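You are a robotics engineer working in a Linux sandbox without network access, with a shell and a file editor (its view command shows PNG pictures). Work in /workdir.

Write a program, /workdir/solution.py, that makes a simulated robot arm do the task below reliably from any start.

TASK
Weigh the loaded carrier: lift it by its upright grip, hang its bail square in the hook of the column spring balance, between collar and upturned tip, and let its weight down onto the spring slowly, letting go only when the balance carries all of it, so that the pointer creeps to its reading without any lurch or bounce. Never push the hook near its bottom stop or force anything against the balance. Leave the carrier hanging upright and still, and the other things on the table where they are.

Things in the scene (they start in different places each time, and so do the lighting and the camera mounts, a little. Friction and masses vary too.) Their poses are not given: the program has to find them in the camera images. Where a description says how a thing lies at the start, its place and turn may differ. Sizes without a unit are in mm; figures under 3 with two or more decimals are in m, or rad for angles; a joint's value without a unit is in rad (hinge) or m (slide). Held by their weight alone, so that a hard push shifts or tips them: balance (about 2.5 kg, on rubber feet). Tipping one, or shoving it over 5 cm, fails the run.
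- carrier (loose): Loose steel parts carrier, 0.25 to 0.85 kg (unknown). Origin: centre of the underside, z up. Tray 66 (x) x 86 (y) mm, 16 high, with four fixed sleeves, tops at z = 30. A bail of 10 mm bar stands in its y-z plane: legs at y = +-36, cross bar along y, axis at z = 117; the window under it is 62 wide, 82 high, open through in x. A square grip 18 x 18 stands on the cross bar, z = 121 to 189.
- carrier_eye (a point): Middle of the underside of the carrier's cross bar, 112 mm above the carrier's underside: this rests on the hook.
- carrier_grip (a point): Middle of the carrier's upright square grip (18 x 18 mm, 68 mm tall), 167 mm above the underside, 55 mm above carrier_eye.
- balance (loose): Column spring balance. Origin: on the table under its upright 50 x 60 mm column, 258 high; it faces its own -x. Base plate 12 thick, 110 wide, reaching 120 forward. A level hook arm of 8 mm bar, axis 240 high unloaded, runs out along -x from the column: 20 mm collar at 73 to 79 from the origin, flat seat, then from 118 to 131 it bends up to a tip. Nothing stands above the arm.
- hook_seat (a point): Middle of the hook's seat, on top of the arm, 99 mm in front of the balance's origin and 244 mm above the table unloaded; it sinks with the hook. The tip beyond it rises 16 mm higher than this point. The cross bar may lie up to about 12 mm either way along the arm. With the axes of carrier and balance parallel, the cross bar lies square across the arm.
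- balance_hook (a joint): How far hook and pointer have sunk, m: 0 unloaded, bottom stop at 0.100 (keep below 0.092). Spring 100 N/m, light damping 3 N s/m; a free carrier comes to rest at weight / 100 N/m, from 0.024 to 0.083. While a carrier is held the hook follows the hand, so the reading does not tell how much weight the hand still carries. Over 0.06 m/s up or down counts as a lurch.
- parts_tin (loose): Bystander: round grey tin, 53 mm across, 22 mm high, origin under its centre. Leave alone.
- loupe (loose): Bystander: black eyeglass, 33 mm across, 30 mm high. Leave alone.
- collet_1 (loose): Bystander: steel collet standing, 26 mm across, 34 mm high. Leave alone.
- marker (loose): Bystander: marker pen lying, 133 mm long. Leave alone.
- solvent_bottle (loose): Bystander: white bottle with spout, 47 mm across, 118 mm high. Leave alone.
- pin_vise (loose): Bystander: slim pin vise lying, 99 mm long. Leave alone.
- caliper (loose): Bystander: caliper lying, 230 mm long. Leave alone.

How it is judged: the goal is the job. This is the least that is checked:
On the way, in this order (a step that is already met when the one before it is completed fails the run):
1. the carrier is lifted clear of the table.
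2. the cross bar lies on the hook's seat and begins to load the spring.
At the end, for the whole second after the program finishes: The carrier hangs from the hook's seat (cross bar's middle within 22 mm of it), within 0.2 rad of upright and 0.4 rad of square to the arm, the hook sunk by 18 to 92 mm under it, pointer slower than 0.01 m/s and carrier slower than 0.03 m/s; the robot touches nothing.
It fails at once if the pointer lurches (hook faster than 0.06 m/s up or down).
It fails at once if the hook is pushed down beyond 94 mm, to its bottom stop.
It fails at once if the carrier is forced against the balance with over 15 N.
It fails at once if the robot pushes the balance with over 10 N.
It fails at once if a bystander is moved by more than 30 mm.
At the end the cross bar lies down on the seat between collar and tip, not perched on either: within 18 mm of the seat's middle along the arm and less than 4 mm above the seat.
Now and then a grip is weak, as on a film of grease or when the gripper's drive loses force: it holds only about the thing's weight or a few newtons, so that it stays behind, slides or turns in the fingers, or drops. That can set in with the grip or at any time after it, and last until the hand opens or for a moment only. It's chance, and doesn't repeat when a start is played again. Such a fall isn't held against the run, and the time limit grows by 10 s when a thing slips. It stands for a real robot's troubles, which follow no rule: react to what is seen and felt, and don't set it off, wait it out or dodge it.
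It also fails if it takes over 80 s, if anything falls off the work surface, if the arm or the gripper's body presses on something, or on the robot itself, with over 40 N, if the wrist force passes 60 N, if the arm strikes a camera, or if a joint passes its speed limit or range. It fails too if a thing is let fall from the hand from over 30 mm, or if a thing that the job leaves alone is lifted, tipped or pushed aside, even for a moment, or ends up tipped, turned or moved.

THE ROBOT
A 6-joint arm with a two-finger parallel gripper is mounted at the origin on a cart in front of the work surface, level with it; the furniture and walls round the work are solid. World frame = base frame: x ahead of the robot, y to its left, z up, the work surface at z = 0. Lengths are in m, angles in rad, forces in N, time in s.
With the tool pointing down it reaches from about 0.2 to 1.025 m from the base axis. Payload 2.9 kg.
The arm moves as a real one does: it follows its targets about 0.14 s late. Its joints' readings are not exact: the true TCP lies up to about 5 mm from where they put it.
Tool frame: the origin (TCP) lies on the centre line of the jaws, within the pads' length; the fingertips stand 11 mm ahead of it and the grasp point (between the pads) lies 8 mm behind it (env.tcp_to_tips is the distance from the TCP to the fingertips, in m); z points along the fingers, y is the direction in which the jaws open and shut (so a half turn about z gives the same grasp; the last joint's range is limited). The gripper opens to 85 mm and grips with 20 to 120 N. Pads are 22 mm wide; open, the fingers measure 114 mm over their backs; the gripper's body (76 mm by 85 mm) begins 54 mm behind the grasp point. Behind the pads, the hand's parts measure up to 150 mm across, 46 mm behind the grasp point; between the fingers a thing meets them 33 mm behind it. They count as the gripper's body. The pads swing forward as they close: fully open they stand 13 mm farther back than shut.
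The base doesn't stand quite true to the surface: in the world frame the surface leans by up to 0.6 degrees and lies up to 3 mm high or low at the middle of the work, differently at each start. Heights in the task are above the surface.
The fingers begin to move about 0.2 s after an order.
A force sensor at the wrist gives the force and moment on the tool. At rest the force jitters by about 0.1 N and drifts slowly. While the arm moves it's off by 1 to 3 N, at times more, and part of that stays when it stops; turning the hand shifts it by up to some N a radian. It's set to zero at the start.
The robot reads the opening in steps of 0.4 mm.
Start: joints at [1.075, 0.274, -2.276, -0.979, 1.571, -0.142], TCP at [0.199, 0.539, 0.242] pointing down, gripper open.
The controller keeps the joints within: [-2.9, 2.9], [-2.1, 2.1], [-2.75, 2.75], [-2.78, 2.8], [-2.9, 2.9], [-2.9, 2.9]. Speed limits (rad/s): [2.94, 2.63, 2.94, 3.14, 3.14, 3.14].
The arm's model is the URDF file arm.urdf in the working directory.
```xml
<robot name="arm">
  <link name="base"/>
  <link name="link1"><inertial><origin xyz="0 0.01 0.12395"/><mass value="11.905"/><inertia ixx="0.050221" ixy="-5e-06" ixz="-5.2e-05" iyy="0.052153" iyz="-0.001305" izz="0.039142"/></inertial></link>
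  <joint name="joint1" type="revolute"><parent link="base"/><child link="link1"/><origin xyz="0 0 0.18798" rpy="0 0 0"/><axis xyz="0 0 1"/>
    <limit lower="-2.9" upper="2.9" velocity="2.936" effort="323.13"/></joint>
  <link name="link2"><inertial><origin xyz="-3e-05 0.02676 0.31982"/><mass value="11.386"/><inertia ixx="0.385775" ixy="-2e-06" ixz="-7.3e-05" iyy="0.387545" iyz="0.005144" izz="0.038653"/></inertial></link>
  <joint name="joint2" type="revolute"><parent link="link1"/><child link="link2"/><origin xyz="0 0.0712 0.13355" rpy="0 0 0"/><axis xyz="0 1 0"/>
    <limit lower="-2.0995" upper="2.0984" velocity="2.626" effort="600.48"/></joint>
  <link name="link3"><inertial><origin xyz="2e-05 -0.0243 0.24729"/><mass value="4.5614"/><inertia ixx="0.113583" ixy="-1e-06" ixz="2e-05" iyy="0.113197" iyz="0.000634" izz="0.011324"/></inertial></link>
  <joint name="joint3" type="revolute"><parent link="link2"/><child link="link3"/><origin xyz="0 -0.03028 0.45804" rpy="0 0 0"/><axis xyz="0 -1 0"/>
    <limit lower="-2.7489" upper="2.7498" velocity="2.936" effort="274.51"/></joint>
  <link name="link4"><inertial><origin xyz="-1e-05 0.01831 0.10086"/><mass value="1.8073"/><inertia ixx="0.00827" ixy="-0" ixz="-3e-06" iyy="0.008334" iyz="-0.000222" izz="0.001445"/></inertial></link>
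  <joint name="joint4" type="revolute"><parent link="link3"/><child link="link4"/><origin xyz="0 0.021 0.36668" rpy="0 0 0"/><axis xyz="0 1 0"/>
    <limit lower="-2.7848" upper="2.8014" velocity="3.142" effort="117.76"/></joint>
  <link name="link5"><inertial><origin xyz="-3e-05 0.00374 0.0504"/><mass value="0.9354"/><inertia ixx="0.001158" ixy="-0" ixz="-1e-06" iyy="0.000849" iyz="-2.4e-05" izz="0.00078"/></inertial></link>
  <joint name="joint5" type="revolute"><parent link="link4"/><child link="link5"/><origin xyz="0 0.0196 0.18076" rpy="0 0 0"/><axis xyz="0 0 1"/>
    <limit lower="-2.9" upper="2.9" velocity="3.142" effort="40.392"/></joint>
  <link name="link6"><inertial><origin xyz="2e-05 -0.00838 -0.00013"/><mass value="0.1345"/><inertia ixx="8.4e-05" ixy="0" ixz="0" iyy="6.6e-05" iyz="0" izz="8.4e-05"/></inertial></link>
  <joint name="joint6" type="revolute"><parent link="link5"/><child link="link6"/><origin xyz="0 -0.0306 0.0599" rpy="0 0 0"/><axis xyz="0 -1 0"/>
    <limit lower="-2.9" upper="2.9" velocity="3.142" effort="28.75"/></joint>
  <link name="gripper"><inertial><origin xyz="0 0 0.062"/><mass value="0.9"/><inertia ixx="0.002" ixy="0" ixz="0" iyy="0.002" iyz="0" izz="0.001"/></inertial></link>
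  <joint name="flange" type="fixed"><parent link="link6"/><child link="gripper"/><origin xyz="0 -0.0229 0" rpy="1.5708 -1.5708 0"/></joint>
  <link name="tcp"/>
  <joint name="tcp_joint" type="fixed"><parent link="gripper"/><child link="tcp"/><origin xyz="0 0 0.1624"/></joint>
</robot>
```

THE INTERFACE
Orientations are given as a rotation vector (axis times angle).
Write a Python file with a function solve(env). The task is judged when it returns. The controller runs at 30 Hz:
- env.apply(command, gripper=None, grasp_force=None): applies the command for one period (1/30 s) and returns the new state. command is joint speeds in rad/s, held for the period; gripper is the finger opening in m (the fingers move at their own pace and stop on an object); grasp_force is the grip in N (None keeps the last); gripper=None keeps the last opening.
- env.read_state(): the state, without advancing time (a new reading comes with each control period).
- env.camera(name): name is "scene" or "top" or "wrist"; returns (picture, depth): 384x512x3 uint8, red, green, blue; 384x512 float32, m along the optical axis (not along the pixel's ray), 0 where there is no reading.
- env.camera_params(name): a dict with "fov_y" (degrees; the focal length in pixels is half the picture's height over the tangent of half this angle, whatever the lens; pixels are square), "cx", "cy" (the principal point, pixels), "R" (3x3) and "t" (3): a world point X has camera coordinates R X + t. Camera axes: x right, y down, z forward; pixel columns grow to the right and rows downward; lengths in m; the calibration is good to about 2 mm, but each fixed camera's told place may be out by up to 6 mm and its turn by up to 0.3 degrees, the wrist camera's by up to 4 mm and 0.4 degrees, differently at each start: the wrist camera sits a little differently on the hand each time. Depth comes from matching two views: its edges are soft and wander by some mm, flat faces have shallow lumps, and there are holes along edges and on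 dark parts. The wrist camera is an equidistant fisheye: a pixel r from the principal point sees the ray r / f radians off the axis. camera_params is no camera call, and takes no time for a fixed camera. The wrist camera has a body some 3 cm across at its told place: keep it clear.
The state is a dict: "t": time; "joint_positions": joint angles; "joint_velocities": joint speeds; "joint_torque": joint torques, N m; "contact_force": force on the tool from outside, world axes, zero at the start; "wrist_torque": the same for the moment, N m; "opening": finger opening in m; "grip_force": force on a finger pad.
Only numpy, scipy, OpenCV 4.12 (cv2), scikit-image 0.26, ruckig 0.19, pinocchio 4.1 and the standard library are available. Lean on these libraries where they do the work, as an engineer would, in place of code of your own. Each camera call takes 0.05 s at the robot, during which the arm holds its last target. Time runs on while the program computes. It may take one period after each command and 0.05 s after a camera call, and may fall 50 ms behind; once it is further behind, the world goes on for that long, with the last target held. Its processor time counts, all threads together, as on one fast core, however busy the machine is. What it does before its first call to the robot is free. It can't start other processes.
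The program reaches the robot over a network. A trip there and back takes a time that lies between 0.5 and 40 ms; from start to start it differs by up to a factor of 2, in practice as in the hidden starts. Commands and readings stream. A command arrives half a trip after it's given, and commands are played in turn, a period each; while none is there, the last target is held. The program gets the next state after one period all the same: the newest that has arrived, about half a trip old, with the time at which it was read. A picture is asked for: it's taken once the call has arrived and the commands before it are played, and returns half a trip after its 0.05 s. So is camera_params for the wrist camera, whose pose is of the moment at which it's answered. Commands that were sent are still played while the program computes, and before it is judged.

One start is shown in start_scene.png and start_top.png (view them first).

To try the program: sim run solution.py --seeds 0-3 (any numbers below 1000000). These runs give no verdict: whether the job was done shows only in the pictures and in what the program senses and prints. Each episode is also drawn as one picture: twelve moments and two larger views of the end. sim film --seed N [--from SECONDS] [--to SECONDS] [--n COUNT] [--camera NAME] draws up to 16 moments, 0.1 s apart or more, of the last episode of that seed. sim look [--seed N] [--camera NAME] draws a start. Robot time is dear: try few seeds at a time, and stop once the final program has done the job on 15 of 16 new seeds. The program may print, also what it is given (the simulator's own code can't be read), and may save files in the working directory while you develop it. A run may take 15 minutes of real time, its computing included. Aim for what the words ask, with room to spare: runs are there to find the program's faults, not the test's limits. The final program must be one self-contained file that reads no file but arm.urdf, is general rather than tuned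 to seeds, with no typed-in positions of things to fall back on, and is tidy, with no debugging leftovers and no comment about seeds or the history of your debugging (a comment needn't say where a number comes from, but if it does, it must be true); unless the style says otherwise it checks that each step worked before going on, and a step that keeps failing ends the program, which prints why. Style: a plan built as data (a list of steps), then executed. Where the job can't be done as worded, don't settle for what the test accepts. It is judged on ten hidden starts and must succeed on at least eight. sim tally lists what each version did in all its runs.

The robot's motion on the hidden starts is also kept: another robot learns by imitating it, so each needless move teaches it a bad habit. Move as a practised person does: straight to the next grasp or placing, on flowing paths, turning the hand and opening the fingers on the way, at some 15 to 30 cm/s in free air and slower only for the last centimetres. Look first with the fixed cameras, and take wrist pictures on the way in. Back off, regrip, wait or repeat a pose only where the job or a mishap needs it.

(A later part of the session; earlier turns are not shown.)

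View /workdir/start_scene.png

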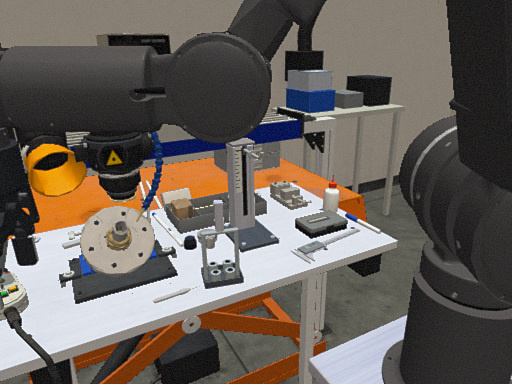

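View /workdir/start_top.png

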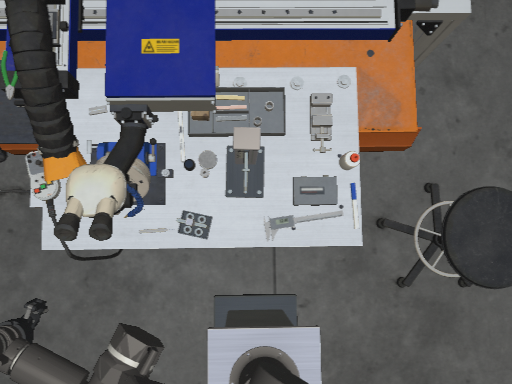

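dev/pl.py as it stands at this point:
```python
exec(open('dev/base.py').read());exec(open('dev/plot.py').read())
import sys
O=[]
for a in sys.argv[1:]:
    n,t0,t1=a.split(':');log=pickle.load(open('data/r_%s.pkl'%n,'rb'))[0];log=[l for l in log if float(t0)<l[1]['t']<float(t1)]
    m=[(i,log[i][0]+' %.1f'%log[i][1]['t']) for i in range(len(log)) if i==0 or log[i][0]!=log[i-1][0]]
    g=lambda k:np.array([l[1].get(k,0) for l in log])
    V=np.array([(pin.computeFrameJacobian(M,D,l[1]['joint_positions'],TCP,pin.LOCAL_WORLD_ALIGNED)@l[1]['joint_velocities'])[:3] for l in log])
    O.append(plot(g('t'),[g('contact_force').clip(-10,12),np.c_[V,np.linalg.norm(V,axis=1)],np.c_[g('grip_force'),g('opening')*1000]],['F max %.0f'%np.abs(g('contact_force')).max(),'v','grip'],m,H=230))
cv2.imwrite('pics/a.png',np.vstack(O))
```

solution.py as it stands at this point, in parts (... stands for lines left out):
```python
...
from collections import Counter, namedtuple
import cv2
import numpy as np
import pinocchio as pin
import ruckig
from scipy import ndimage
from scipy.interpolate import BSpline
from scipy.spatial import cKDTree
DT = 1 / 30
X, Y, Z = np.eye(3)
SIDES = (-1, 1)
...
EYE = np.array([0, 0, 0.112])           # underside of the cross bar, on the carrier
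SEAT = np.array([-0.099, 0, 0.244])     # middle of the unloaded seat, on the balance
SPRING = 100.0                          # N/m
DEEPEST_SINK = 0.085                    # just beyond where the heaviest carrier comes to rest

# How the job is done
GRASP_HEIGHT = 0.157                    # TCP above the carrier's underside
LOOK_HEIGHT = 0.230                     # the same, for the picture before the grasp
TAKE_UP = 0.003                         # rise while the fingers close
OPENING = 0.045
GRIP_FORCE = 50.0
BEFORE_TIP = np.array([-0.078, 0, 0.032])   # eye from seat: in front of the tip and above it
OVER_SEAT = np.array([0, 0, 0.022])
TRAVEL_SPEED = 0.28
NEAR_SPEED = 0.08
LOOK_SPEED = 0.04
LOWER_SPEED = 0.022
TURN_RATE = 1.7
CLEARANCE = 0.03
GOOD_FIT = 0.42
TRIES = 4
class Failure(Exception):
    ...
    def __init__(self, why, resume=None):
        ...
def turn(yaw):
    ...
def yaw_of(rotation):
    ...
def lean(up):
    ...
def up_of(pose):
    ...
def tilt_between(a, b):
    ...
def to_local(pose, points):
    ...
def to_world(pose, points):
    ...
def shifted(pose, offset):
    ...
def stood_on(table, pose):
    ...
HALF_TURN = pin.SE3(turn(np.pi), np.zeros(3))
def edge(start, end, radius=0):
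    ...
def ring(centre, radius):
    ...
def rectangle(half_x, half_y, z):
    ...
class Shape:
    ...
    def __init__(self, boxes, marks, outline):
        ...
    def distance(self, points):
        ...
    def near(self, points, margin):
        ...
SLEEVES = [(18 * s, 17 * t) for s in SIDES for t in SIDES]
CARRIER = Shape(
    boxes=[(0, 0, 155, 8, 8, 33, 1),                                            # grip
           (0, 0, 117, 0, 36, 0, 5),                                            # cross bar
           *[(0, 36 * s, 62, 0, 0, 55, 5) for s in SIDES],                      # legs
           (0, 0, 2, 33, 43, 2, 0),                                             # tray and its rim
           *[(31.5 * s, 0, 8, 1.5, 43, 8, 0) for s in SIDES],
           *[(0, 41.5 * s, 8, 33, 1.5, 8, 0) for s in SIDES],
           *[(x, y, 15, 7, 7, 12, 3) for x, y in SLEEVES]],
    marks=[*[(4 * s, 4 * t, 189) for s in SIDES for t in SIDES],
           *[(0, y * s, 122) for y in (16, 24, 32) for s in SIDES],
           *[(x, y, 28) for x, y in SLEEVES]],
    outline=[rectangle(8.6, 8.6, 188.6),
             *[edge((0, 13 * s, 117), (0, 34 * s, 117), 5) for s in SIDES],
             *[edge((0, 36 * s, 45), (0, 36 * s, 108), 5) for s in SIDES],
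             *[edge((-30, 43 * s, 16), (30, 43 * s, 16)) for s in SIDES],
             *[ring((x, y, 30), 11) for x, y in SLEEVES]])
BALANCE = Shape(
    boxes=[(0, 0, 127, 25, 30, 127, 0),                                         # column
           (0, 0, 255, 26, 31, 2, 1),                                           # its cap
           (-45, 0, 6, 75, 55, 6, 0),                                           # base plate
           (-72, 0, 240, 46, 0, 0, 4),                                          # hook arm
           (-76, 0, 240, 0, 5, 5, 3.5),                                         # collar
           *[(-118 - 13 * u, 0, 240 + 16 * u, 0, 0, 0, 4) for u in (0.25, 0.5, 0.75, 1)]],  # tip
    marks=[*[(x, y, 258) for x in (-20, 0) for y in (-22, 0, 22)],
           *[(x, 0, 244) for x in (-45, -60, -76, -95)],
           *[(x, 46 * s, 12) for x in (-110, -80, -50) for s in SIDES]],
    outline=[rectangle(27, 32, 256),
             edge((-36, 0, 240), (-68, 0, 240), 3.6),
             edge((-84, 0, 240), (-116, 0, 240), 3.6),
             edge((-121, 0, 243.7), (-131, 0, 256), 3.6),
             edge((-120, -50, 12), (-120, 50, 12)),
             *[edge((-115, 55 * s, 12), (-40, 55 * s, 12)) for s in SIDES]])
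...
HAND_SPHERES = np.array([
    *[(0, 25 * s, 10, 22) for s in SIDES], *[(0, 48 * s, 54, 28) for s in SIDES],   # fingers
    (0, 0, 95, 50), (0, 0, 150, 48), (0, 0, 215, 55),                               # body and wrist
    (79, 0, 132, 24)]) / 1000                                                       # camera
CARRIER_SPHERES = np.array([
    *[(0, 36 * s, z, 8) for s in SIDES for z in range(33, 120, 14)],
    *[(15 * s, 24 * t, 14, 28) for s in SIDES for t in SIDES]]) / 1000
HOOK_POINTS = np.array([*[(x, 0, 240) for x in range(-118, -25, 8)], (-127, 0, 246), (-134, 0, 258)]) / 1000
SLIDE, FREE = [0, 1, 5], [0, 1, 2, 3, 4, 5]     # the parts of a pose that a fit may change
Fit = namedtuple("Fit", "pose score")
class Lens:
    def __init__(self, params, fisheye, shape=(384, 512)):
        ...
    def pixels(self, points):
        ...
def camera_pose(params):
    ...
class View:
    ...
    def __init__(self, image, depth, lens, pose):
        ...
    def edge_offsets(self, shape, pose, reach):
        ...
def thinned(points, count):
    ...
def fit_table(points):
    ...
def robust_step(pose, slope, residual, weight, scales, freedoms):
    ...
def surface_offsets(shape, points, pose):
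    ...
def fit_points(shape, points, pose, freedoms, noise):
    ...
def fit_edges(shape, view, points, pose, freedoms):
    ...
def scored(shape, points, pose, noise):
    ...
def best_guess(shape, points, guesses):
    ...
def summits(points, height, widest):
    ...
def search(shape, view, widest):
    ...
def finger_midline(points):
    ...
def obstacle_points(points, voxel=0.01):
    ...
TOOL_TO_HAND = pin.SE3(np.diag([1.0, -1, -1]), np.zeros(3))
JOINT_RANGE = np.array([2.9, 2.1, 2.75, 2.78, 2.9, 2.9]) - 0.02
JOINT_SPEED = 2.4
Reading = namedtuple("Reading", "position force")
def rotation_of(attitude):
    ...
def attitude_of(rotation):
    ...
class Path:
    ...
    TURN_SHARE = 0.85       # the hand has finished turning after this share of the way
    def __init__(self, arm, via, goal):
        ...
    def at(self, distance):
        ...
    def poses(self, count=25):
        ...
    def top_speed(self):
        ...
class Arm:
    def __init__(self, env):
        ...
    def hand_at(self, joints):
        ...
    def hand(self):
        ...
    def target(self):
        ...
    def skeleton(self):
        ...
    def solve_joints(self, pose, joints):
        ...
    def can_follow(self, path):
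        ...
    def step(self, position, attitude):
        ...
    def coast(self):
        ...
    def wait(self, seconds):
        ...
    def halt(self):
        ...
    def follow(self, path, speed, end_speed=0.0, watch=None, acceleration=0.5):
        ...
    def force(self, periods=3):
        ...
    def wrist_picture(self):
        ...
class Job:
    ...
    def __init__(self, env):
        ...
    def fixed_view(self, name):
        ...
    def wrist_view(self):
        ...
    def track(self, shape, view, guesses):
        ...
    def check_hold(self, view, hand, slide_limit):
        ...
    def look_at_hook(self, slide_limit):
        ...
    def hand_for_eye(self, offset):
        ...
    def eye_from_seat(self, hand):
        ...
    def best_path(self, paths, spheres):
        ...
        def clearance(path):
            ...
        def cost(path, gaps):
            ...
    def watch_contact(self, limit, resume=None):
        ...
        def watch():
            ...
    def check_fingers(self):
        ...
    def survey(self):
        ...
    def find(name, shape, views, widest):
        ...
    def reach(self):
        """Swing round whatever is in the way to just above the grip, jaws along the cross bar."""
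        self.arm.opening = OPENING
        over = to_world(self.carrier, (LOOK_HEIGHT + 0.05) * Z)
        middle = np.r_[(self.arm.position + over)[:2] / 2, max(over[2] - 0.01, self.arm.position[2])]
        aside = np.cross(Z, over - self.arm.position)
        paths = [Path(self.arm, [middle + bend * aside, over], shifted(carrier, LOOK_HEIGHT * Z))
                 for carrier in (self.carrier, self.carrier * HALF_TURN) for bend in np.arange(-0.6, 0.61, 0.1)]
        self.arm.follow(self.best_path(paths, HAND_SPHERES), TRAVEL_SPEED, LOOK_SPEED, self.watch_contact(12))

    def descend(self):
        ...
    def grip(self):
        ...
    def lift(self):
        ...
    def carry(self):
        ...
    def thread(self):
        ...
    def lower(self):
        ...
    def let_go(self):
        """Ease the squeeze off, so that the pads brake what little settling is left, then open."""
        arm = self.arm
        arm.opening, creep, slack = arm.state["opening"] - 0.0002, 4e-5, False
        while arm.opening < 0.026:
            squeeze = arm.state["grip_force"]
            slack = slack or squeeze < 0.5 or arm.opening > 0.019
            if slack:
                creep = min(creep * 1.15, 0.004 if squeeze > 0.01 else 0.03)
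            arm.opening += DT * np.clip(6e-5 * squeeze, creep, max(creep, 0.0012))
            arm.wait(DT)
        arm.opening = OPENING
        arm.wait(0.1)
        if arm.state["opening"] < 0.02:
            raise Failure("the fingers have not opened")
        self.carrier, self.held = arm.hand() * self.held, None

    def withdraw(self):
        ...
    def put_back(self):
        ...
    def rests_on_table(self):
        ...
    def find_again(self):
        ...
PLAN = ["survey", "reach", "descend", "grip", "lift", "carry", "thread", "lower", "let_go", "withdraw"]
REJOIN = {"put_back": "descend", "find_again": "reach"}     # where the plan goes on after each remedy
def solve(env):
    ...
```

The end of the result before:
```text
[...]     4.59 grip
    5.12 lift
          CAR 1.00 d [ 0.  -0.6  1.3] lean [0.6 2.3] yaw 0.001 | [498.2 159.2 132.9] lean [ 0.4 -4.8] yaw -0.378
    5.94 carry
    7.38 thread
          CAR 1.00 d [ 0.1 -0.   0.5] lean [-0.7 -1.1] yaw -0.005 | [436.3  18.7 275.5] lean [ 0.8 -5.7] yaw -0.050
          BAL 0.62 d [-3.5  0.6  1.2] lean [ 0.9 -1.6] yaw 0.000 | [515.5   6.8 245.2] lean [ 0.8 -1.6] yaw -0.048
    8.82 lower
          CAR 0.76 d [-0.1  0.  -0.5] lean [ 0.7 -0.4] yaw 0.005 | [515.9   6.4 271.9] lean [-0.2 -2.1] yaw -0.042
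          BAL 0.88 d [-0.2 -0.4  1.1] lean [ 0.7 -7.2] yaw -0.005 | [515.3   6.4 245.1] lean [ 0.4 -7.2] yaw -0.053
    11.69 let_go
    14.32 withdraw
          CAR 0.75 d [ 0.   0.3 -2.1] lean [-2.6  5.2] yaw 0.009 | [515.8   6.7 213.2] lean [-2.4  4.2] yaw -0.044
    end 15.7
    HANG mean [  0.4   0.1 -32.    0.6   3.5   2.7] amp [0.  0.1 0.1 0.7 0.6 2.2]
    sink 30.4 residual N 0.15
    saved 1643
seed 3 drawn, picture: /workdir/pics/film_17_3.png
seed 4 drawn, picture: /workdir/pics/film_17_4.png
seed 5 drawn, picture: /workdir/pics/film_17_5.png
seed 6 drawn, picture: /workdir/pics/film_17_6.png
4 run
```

```bash
cd /workdir; python3 dev/pl.py 1638:7.5:16.3 1640:7.5:15
```

View /workdir/pics/a.png

View /workdir/pics/film_17_4.png

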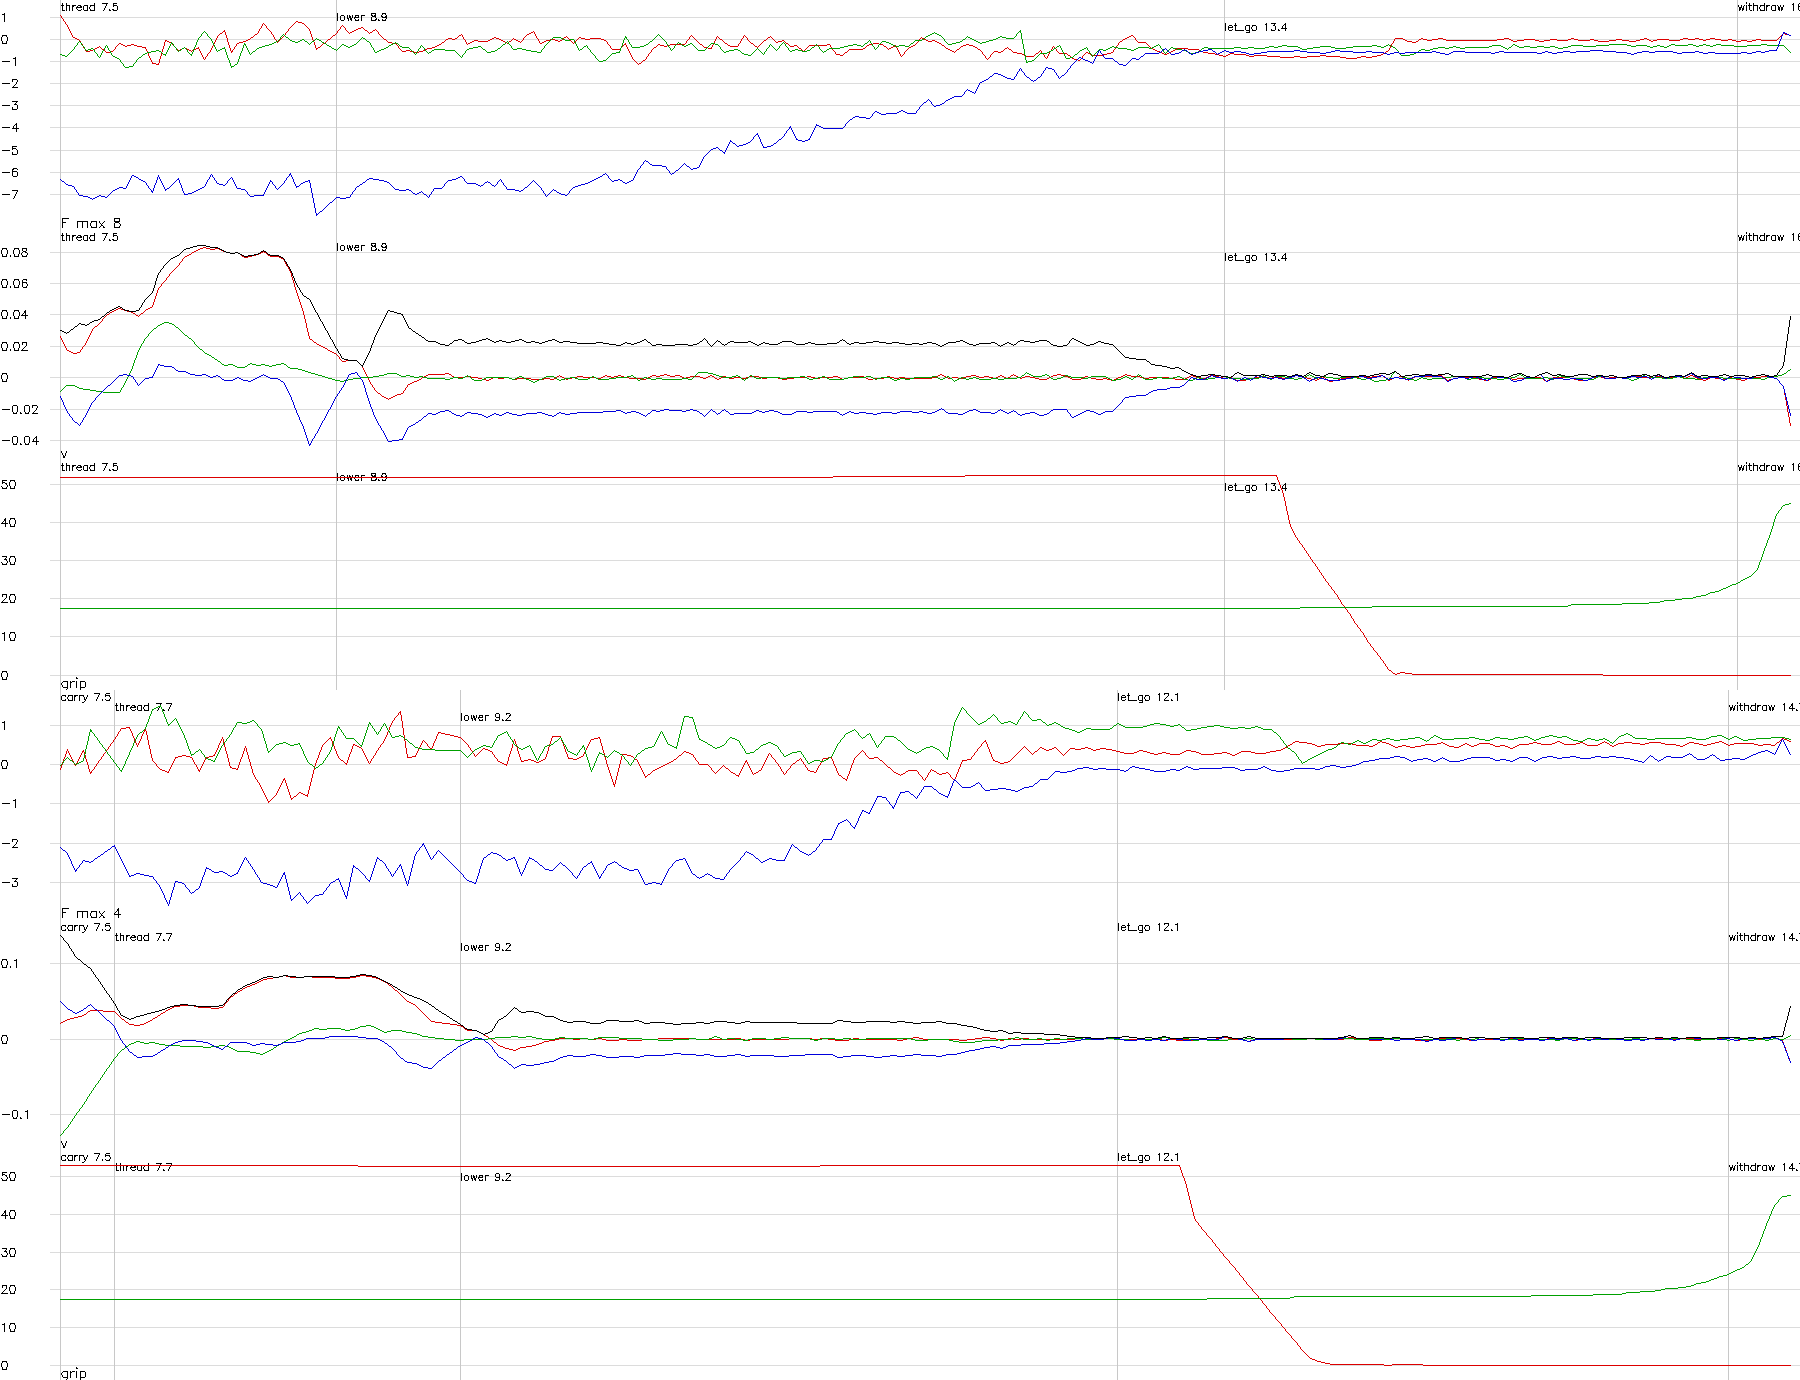

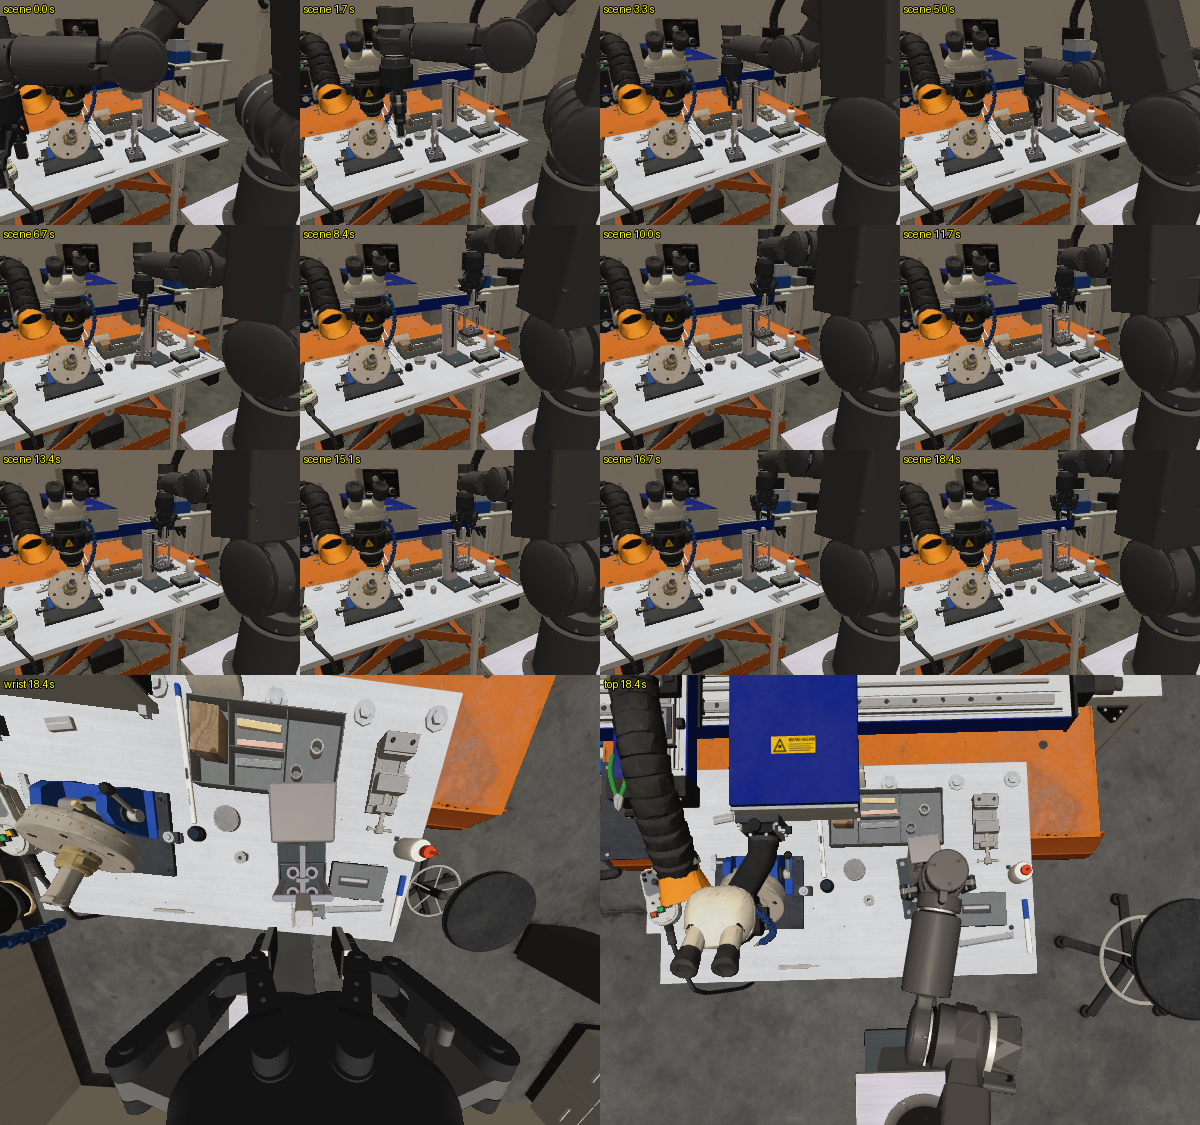

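```bash
cd /workdir; python3 - <<'E'
exec(open('dev/ed.py').read())
s=open('solution.py').read()
a=s.index('        arm.opening, creep, slack');b=s.index('        arm.opening = OPENING\n        arm.wait(0.1)\n        if arm.state')
edit(s[a:b],'''        orders, creep, slack = [arm.state["opening"] - 0.0004] * 9, 3e-5, False
        while orders[-1] < 0.026:
            squeeze = arm.state["grip_force"]
            slack = slack or squeeze < 0.3 or orders[-9] > 0.019
            if slack:
                creep = min(creep * 1.2, 0.004 if squeeze > 0.01 else 0.03)
            coming = squeeze - PAD_STIFFNESS * (orders[-1] - orders[-9])    # once the late fingers catch up
            arm.opening = orders[-1] + DT * max(creep, 4 * coming / PAD_STIFFNESS)
            orders.append(arm.opening)
            arm.wait(DT)
''',"GRIP_FORCE = 50.0\n","GRIP_FORCE = 50.0\nPAD_STIFFNESS = 6e4                     # N of squeeze per m of opening, roughly\n")
E
cat > dev/patch.py <<'E'
_d=Job.descend
def _dd(j):
    _d(j);j.empty_force[2]+=-0.9 if j.carrier.translation[0]<.48 else 0.8
Job.descend=_dd
E
sim run dev/wrap.py --seeds 4,6 | grep -v "CAR\|BAL"; rm dev/patch.py
cat > dev/rel.py <<'E'
import pickle,sys,numpy as np
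for n in sys.argv[1:]:
    log=pickle.load(open(n,'rb'))[0];L=[l for l in log if l[0]=='let_go']
    print(n);print(' '.join('%.2f/%.2f'%(l[1]['grip_force'],l[1]['contact_force'][2]) for l in L))
E
python3 dev/rel.py $(ls -t data/r_* | head -2)
```

```text
seed 4: ran (20.32 s, 0.29 s of it while the program computed)
  peaks (forces smoothed over 0.04 s; joint_speed as a share of its limit): {'wrist_N': 3.77, 'joint_speed': 0.43}
  printed:
    The carrier hangs on the balance, which reads 2.9 N.
    0.00 survey
    0.37 reach
    2.77 descend
    4.53 grip
    5.06 lift
    5.86 carry
    7.56 thread
    9.06 lower
    11.38 let_go
    16.72 withdraw
    end 18.1
    HANG mean [  0.2   0.2 -29.3  -4.1   1.1  -3.6] amp [0.1 0.  0.1 0.3 1.5 1.3]
    sink 18.3 residual N 1.28
    saved 1748
seed 6: ran (18.97 s, 0.21 s of it while the program computed)
  peaks (forces smoothed over 0.04 s; joint_speed as a share of its limit): {'wrist_N': 3.91, 'joint_speed': 0.33}
  printed:
    The carrier hangs on the balance, which reads 3.2 N.
    0.00 survey
    0.33 reach
    2.83 descend
    4.54 grip
    5.08 lift
    5.89 carry
    7.33 thread
    8.77 lower
    12.01 let_go
    15.24 withdraw
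    end 16.6
    HANG mean [  0.4   0.3 -31.6  -4.1   3.    5.8] amp [0.  0.  0.1 0.5 0.5 1.9]
    sink 37.2 residual N -0.57
    saved 1749
seed 4 drawn, picture: /workdir/pics/film_19_4.png
seed 6 drawn, picture: /workdir/pics/film_19_6.png
2 run
data/r_1748.pkl
52.81/-0.93 52.81/-0.91 52.81/-0.99 52.81/-0.96 52.81/-0.93 52.81/-0.92 52.81/-0.99 52.81/-0.97 52.81/-0.91 46.84/-0.97 36.29/-0.94 32.15/-0.97 28.88/-0.98 26.07/-0.87 23.63/-0.95 20.84/-0.91 18.15/-0.96 16.31/-0.94 14.88/-0.90 13.63/-0.73 12.34/-1.04 11.22/-0.78 10.11/-0.98 9.33/-0.85 8.52/-0.94 7.62/-1.14 6.89/-0.81 6.14/-0.93 5.52/-0.84 4.97/-0.82 4.44/-0.93 3.95/-0.97 3.59/-1.02 3.24/-1.03 2.98/-0.96 2.65/-0.91 2.40/-0.89 2.21/-0.92 2.05/-0.95 1.87/-0.89 1.62/-0.84 1.50/-0.90 1.40/-0.88 1.32/-0.84 1.26/-0.91 1.21/-0.85 1.12/-0.94 1.09/-0.82 1.05/-0.88 1.02/-0.79 0.95/-0.92 0.93/-0.84 0.90/-0.93 0.88/-0.89 0.85/-0.91 0.84/-0.85 0.78/-0.81 0.77/-0.78 0.74/-0.89 0.73/-0.89 0.71/-0.91 0.69/-0.83 0.68/-0.89 0.64/-0.88 0.63/-0.91 0.61/-0.85 0.60/-0.85 0.56/-0.73 0.59/-0.76 0.58/-0.76 0.58/-0.82 0.58/-0.74 0.56/-0.80 0.55/-0.76 0.53/-0.63 0.53/-0.63 0.53/-0.66 0.52/-0.59 0.53/-0.61 0.52/-0.68 0.51/-0.63 0.51/-0.67 0.50/-0.60 0.49/-0.60 0.49/-0.59 0.48/-0.61 0.47/-0.54 0.47/-0.62 0.47/-0.52 0.46/-0.50 0.45/-0.54 0.45/-0.56 0.44/-0.54 0.43/-0.44 0.43/-0.49 0.42/-0.45 0.42/-0.40 0.41/-0.44 0.41/-0.43 0.40/-0.47 0.39/-0.40 0.39/-0.42 0.38/-0.44 0.37/-0.31 0.37/-0.37 0.36/-0.35 0.36/-0.33 0.35/-0.35 0.34/-0.34 0.34/-0.38 0.33/-0.26 0.33/-0.27 0.32/-0.26 0.31/-0.26 0.31/-0.28 0.30/-0.29 0.30/-0.17 0.29/-0.23 0.28/-0.20 0.28/-0.14 0.27/-0.09 0.27/-0.07 0.26/-0.14 0.25/-0.16 0.24/-0.09 0.23/-0.09 0.22/-0.10 0.20/-0.03 0.19/0.05 0.16/0.10 0.14/0.19 0.11/0.21 0.08/0.18 0.04/0.36 0.01/0.43 0.01/0.32 0.01/0.33 0.01/0.40 0.01/0.42 0.01/0.38 0.01/0.48 0.01/0.42 0.01/0.50 0.01/0.43 0.01/0.31 0.00/0.36 0.00/0.36 0.00/0.31 0.00/0.31 0.00/0.33 0.00/0.38 0.00/0.36 0.00/0.39 0.00/0.35 0.00/0.37 0.00/0.32 0.00/0.28 0.00/0.34 0.00/0.44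 0.00/0.38
data/r_1749.pkl
49.62/0.80 49.62/0.69 49.62/0.70 49.62/0.68 49.62/0.76 49.62/0.81 49.61/0.66 49.61/0.70 49.61/0.77 49.62/0.73 39.22/0.71 35.07/0.77 31.87/0.78 29.11/0.69 26.73/0.76 24.28/0.79 21.33/0.76 18.62/0.79 16.64/0.70 14.91/0.81 13.34/0.77 11.93/0.75 10.68/0.69 9.64/0.72 8.82/0.67 8.05/0.68 7.31/0.67 6.64/0.69 6.06/0.77 5.55/0.69 5.10/0.63 4.69/0.78 4.32/0.77 4.00/0.68 3.73/0.71 3.48/0.72 3.26/0.68 3.06/0.65 2.88/0.76 2.72/0.67 2.57/0.61 2.43/0.72 2.30/0.67 2.18/0.68 2.07/0.67 1.96/0.74 1.84/0.66 1.48/0.76 1.31/0.68 1.23/0.73 1.16/0.65 1.08/0.68 0.39/0.76 0.23/0.61 0.16/0.53 0.11/0.29 0.04/0.16 0.00/0.11 0.03/0.24 0.05/0.18 0.00/0.11 0.01/0.06 0.00/0.11 0.01/0.06 0.01/0.14 0.00/0.08 0.00/0.17 0.00/0.10 0.00/0.08 0.00/0.19 0.00/0.12 0.00/0.10 0.00/0.06 0.00/0.13 0.00/0.13 0.00/0.10 0.00/0.12 0.00/0.12 0.00/0.09 0.00/0.15 0.00/0.19 0.00/0.19 0.00/0.14 0.00/0.16 0.00/0.11 0.00/0.19 0.00/0.12 0.00/0.14 0.00/0.20 0.00/0.13 0.00/0.20 0.00/0.19 0.00/0.17 0.00/0.30 0.00/0.15 0.00/0.17 0.00/0.19
```

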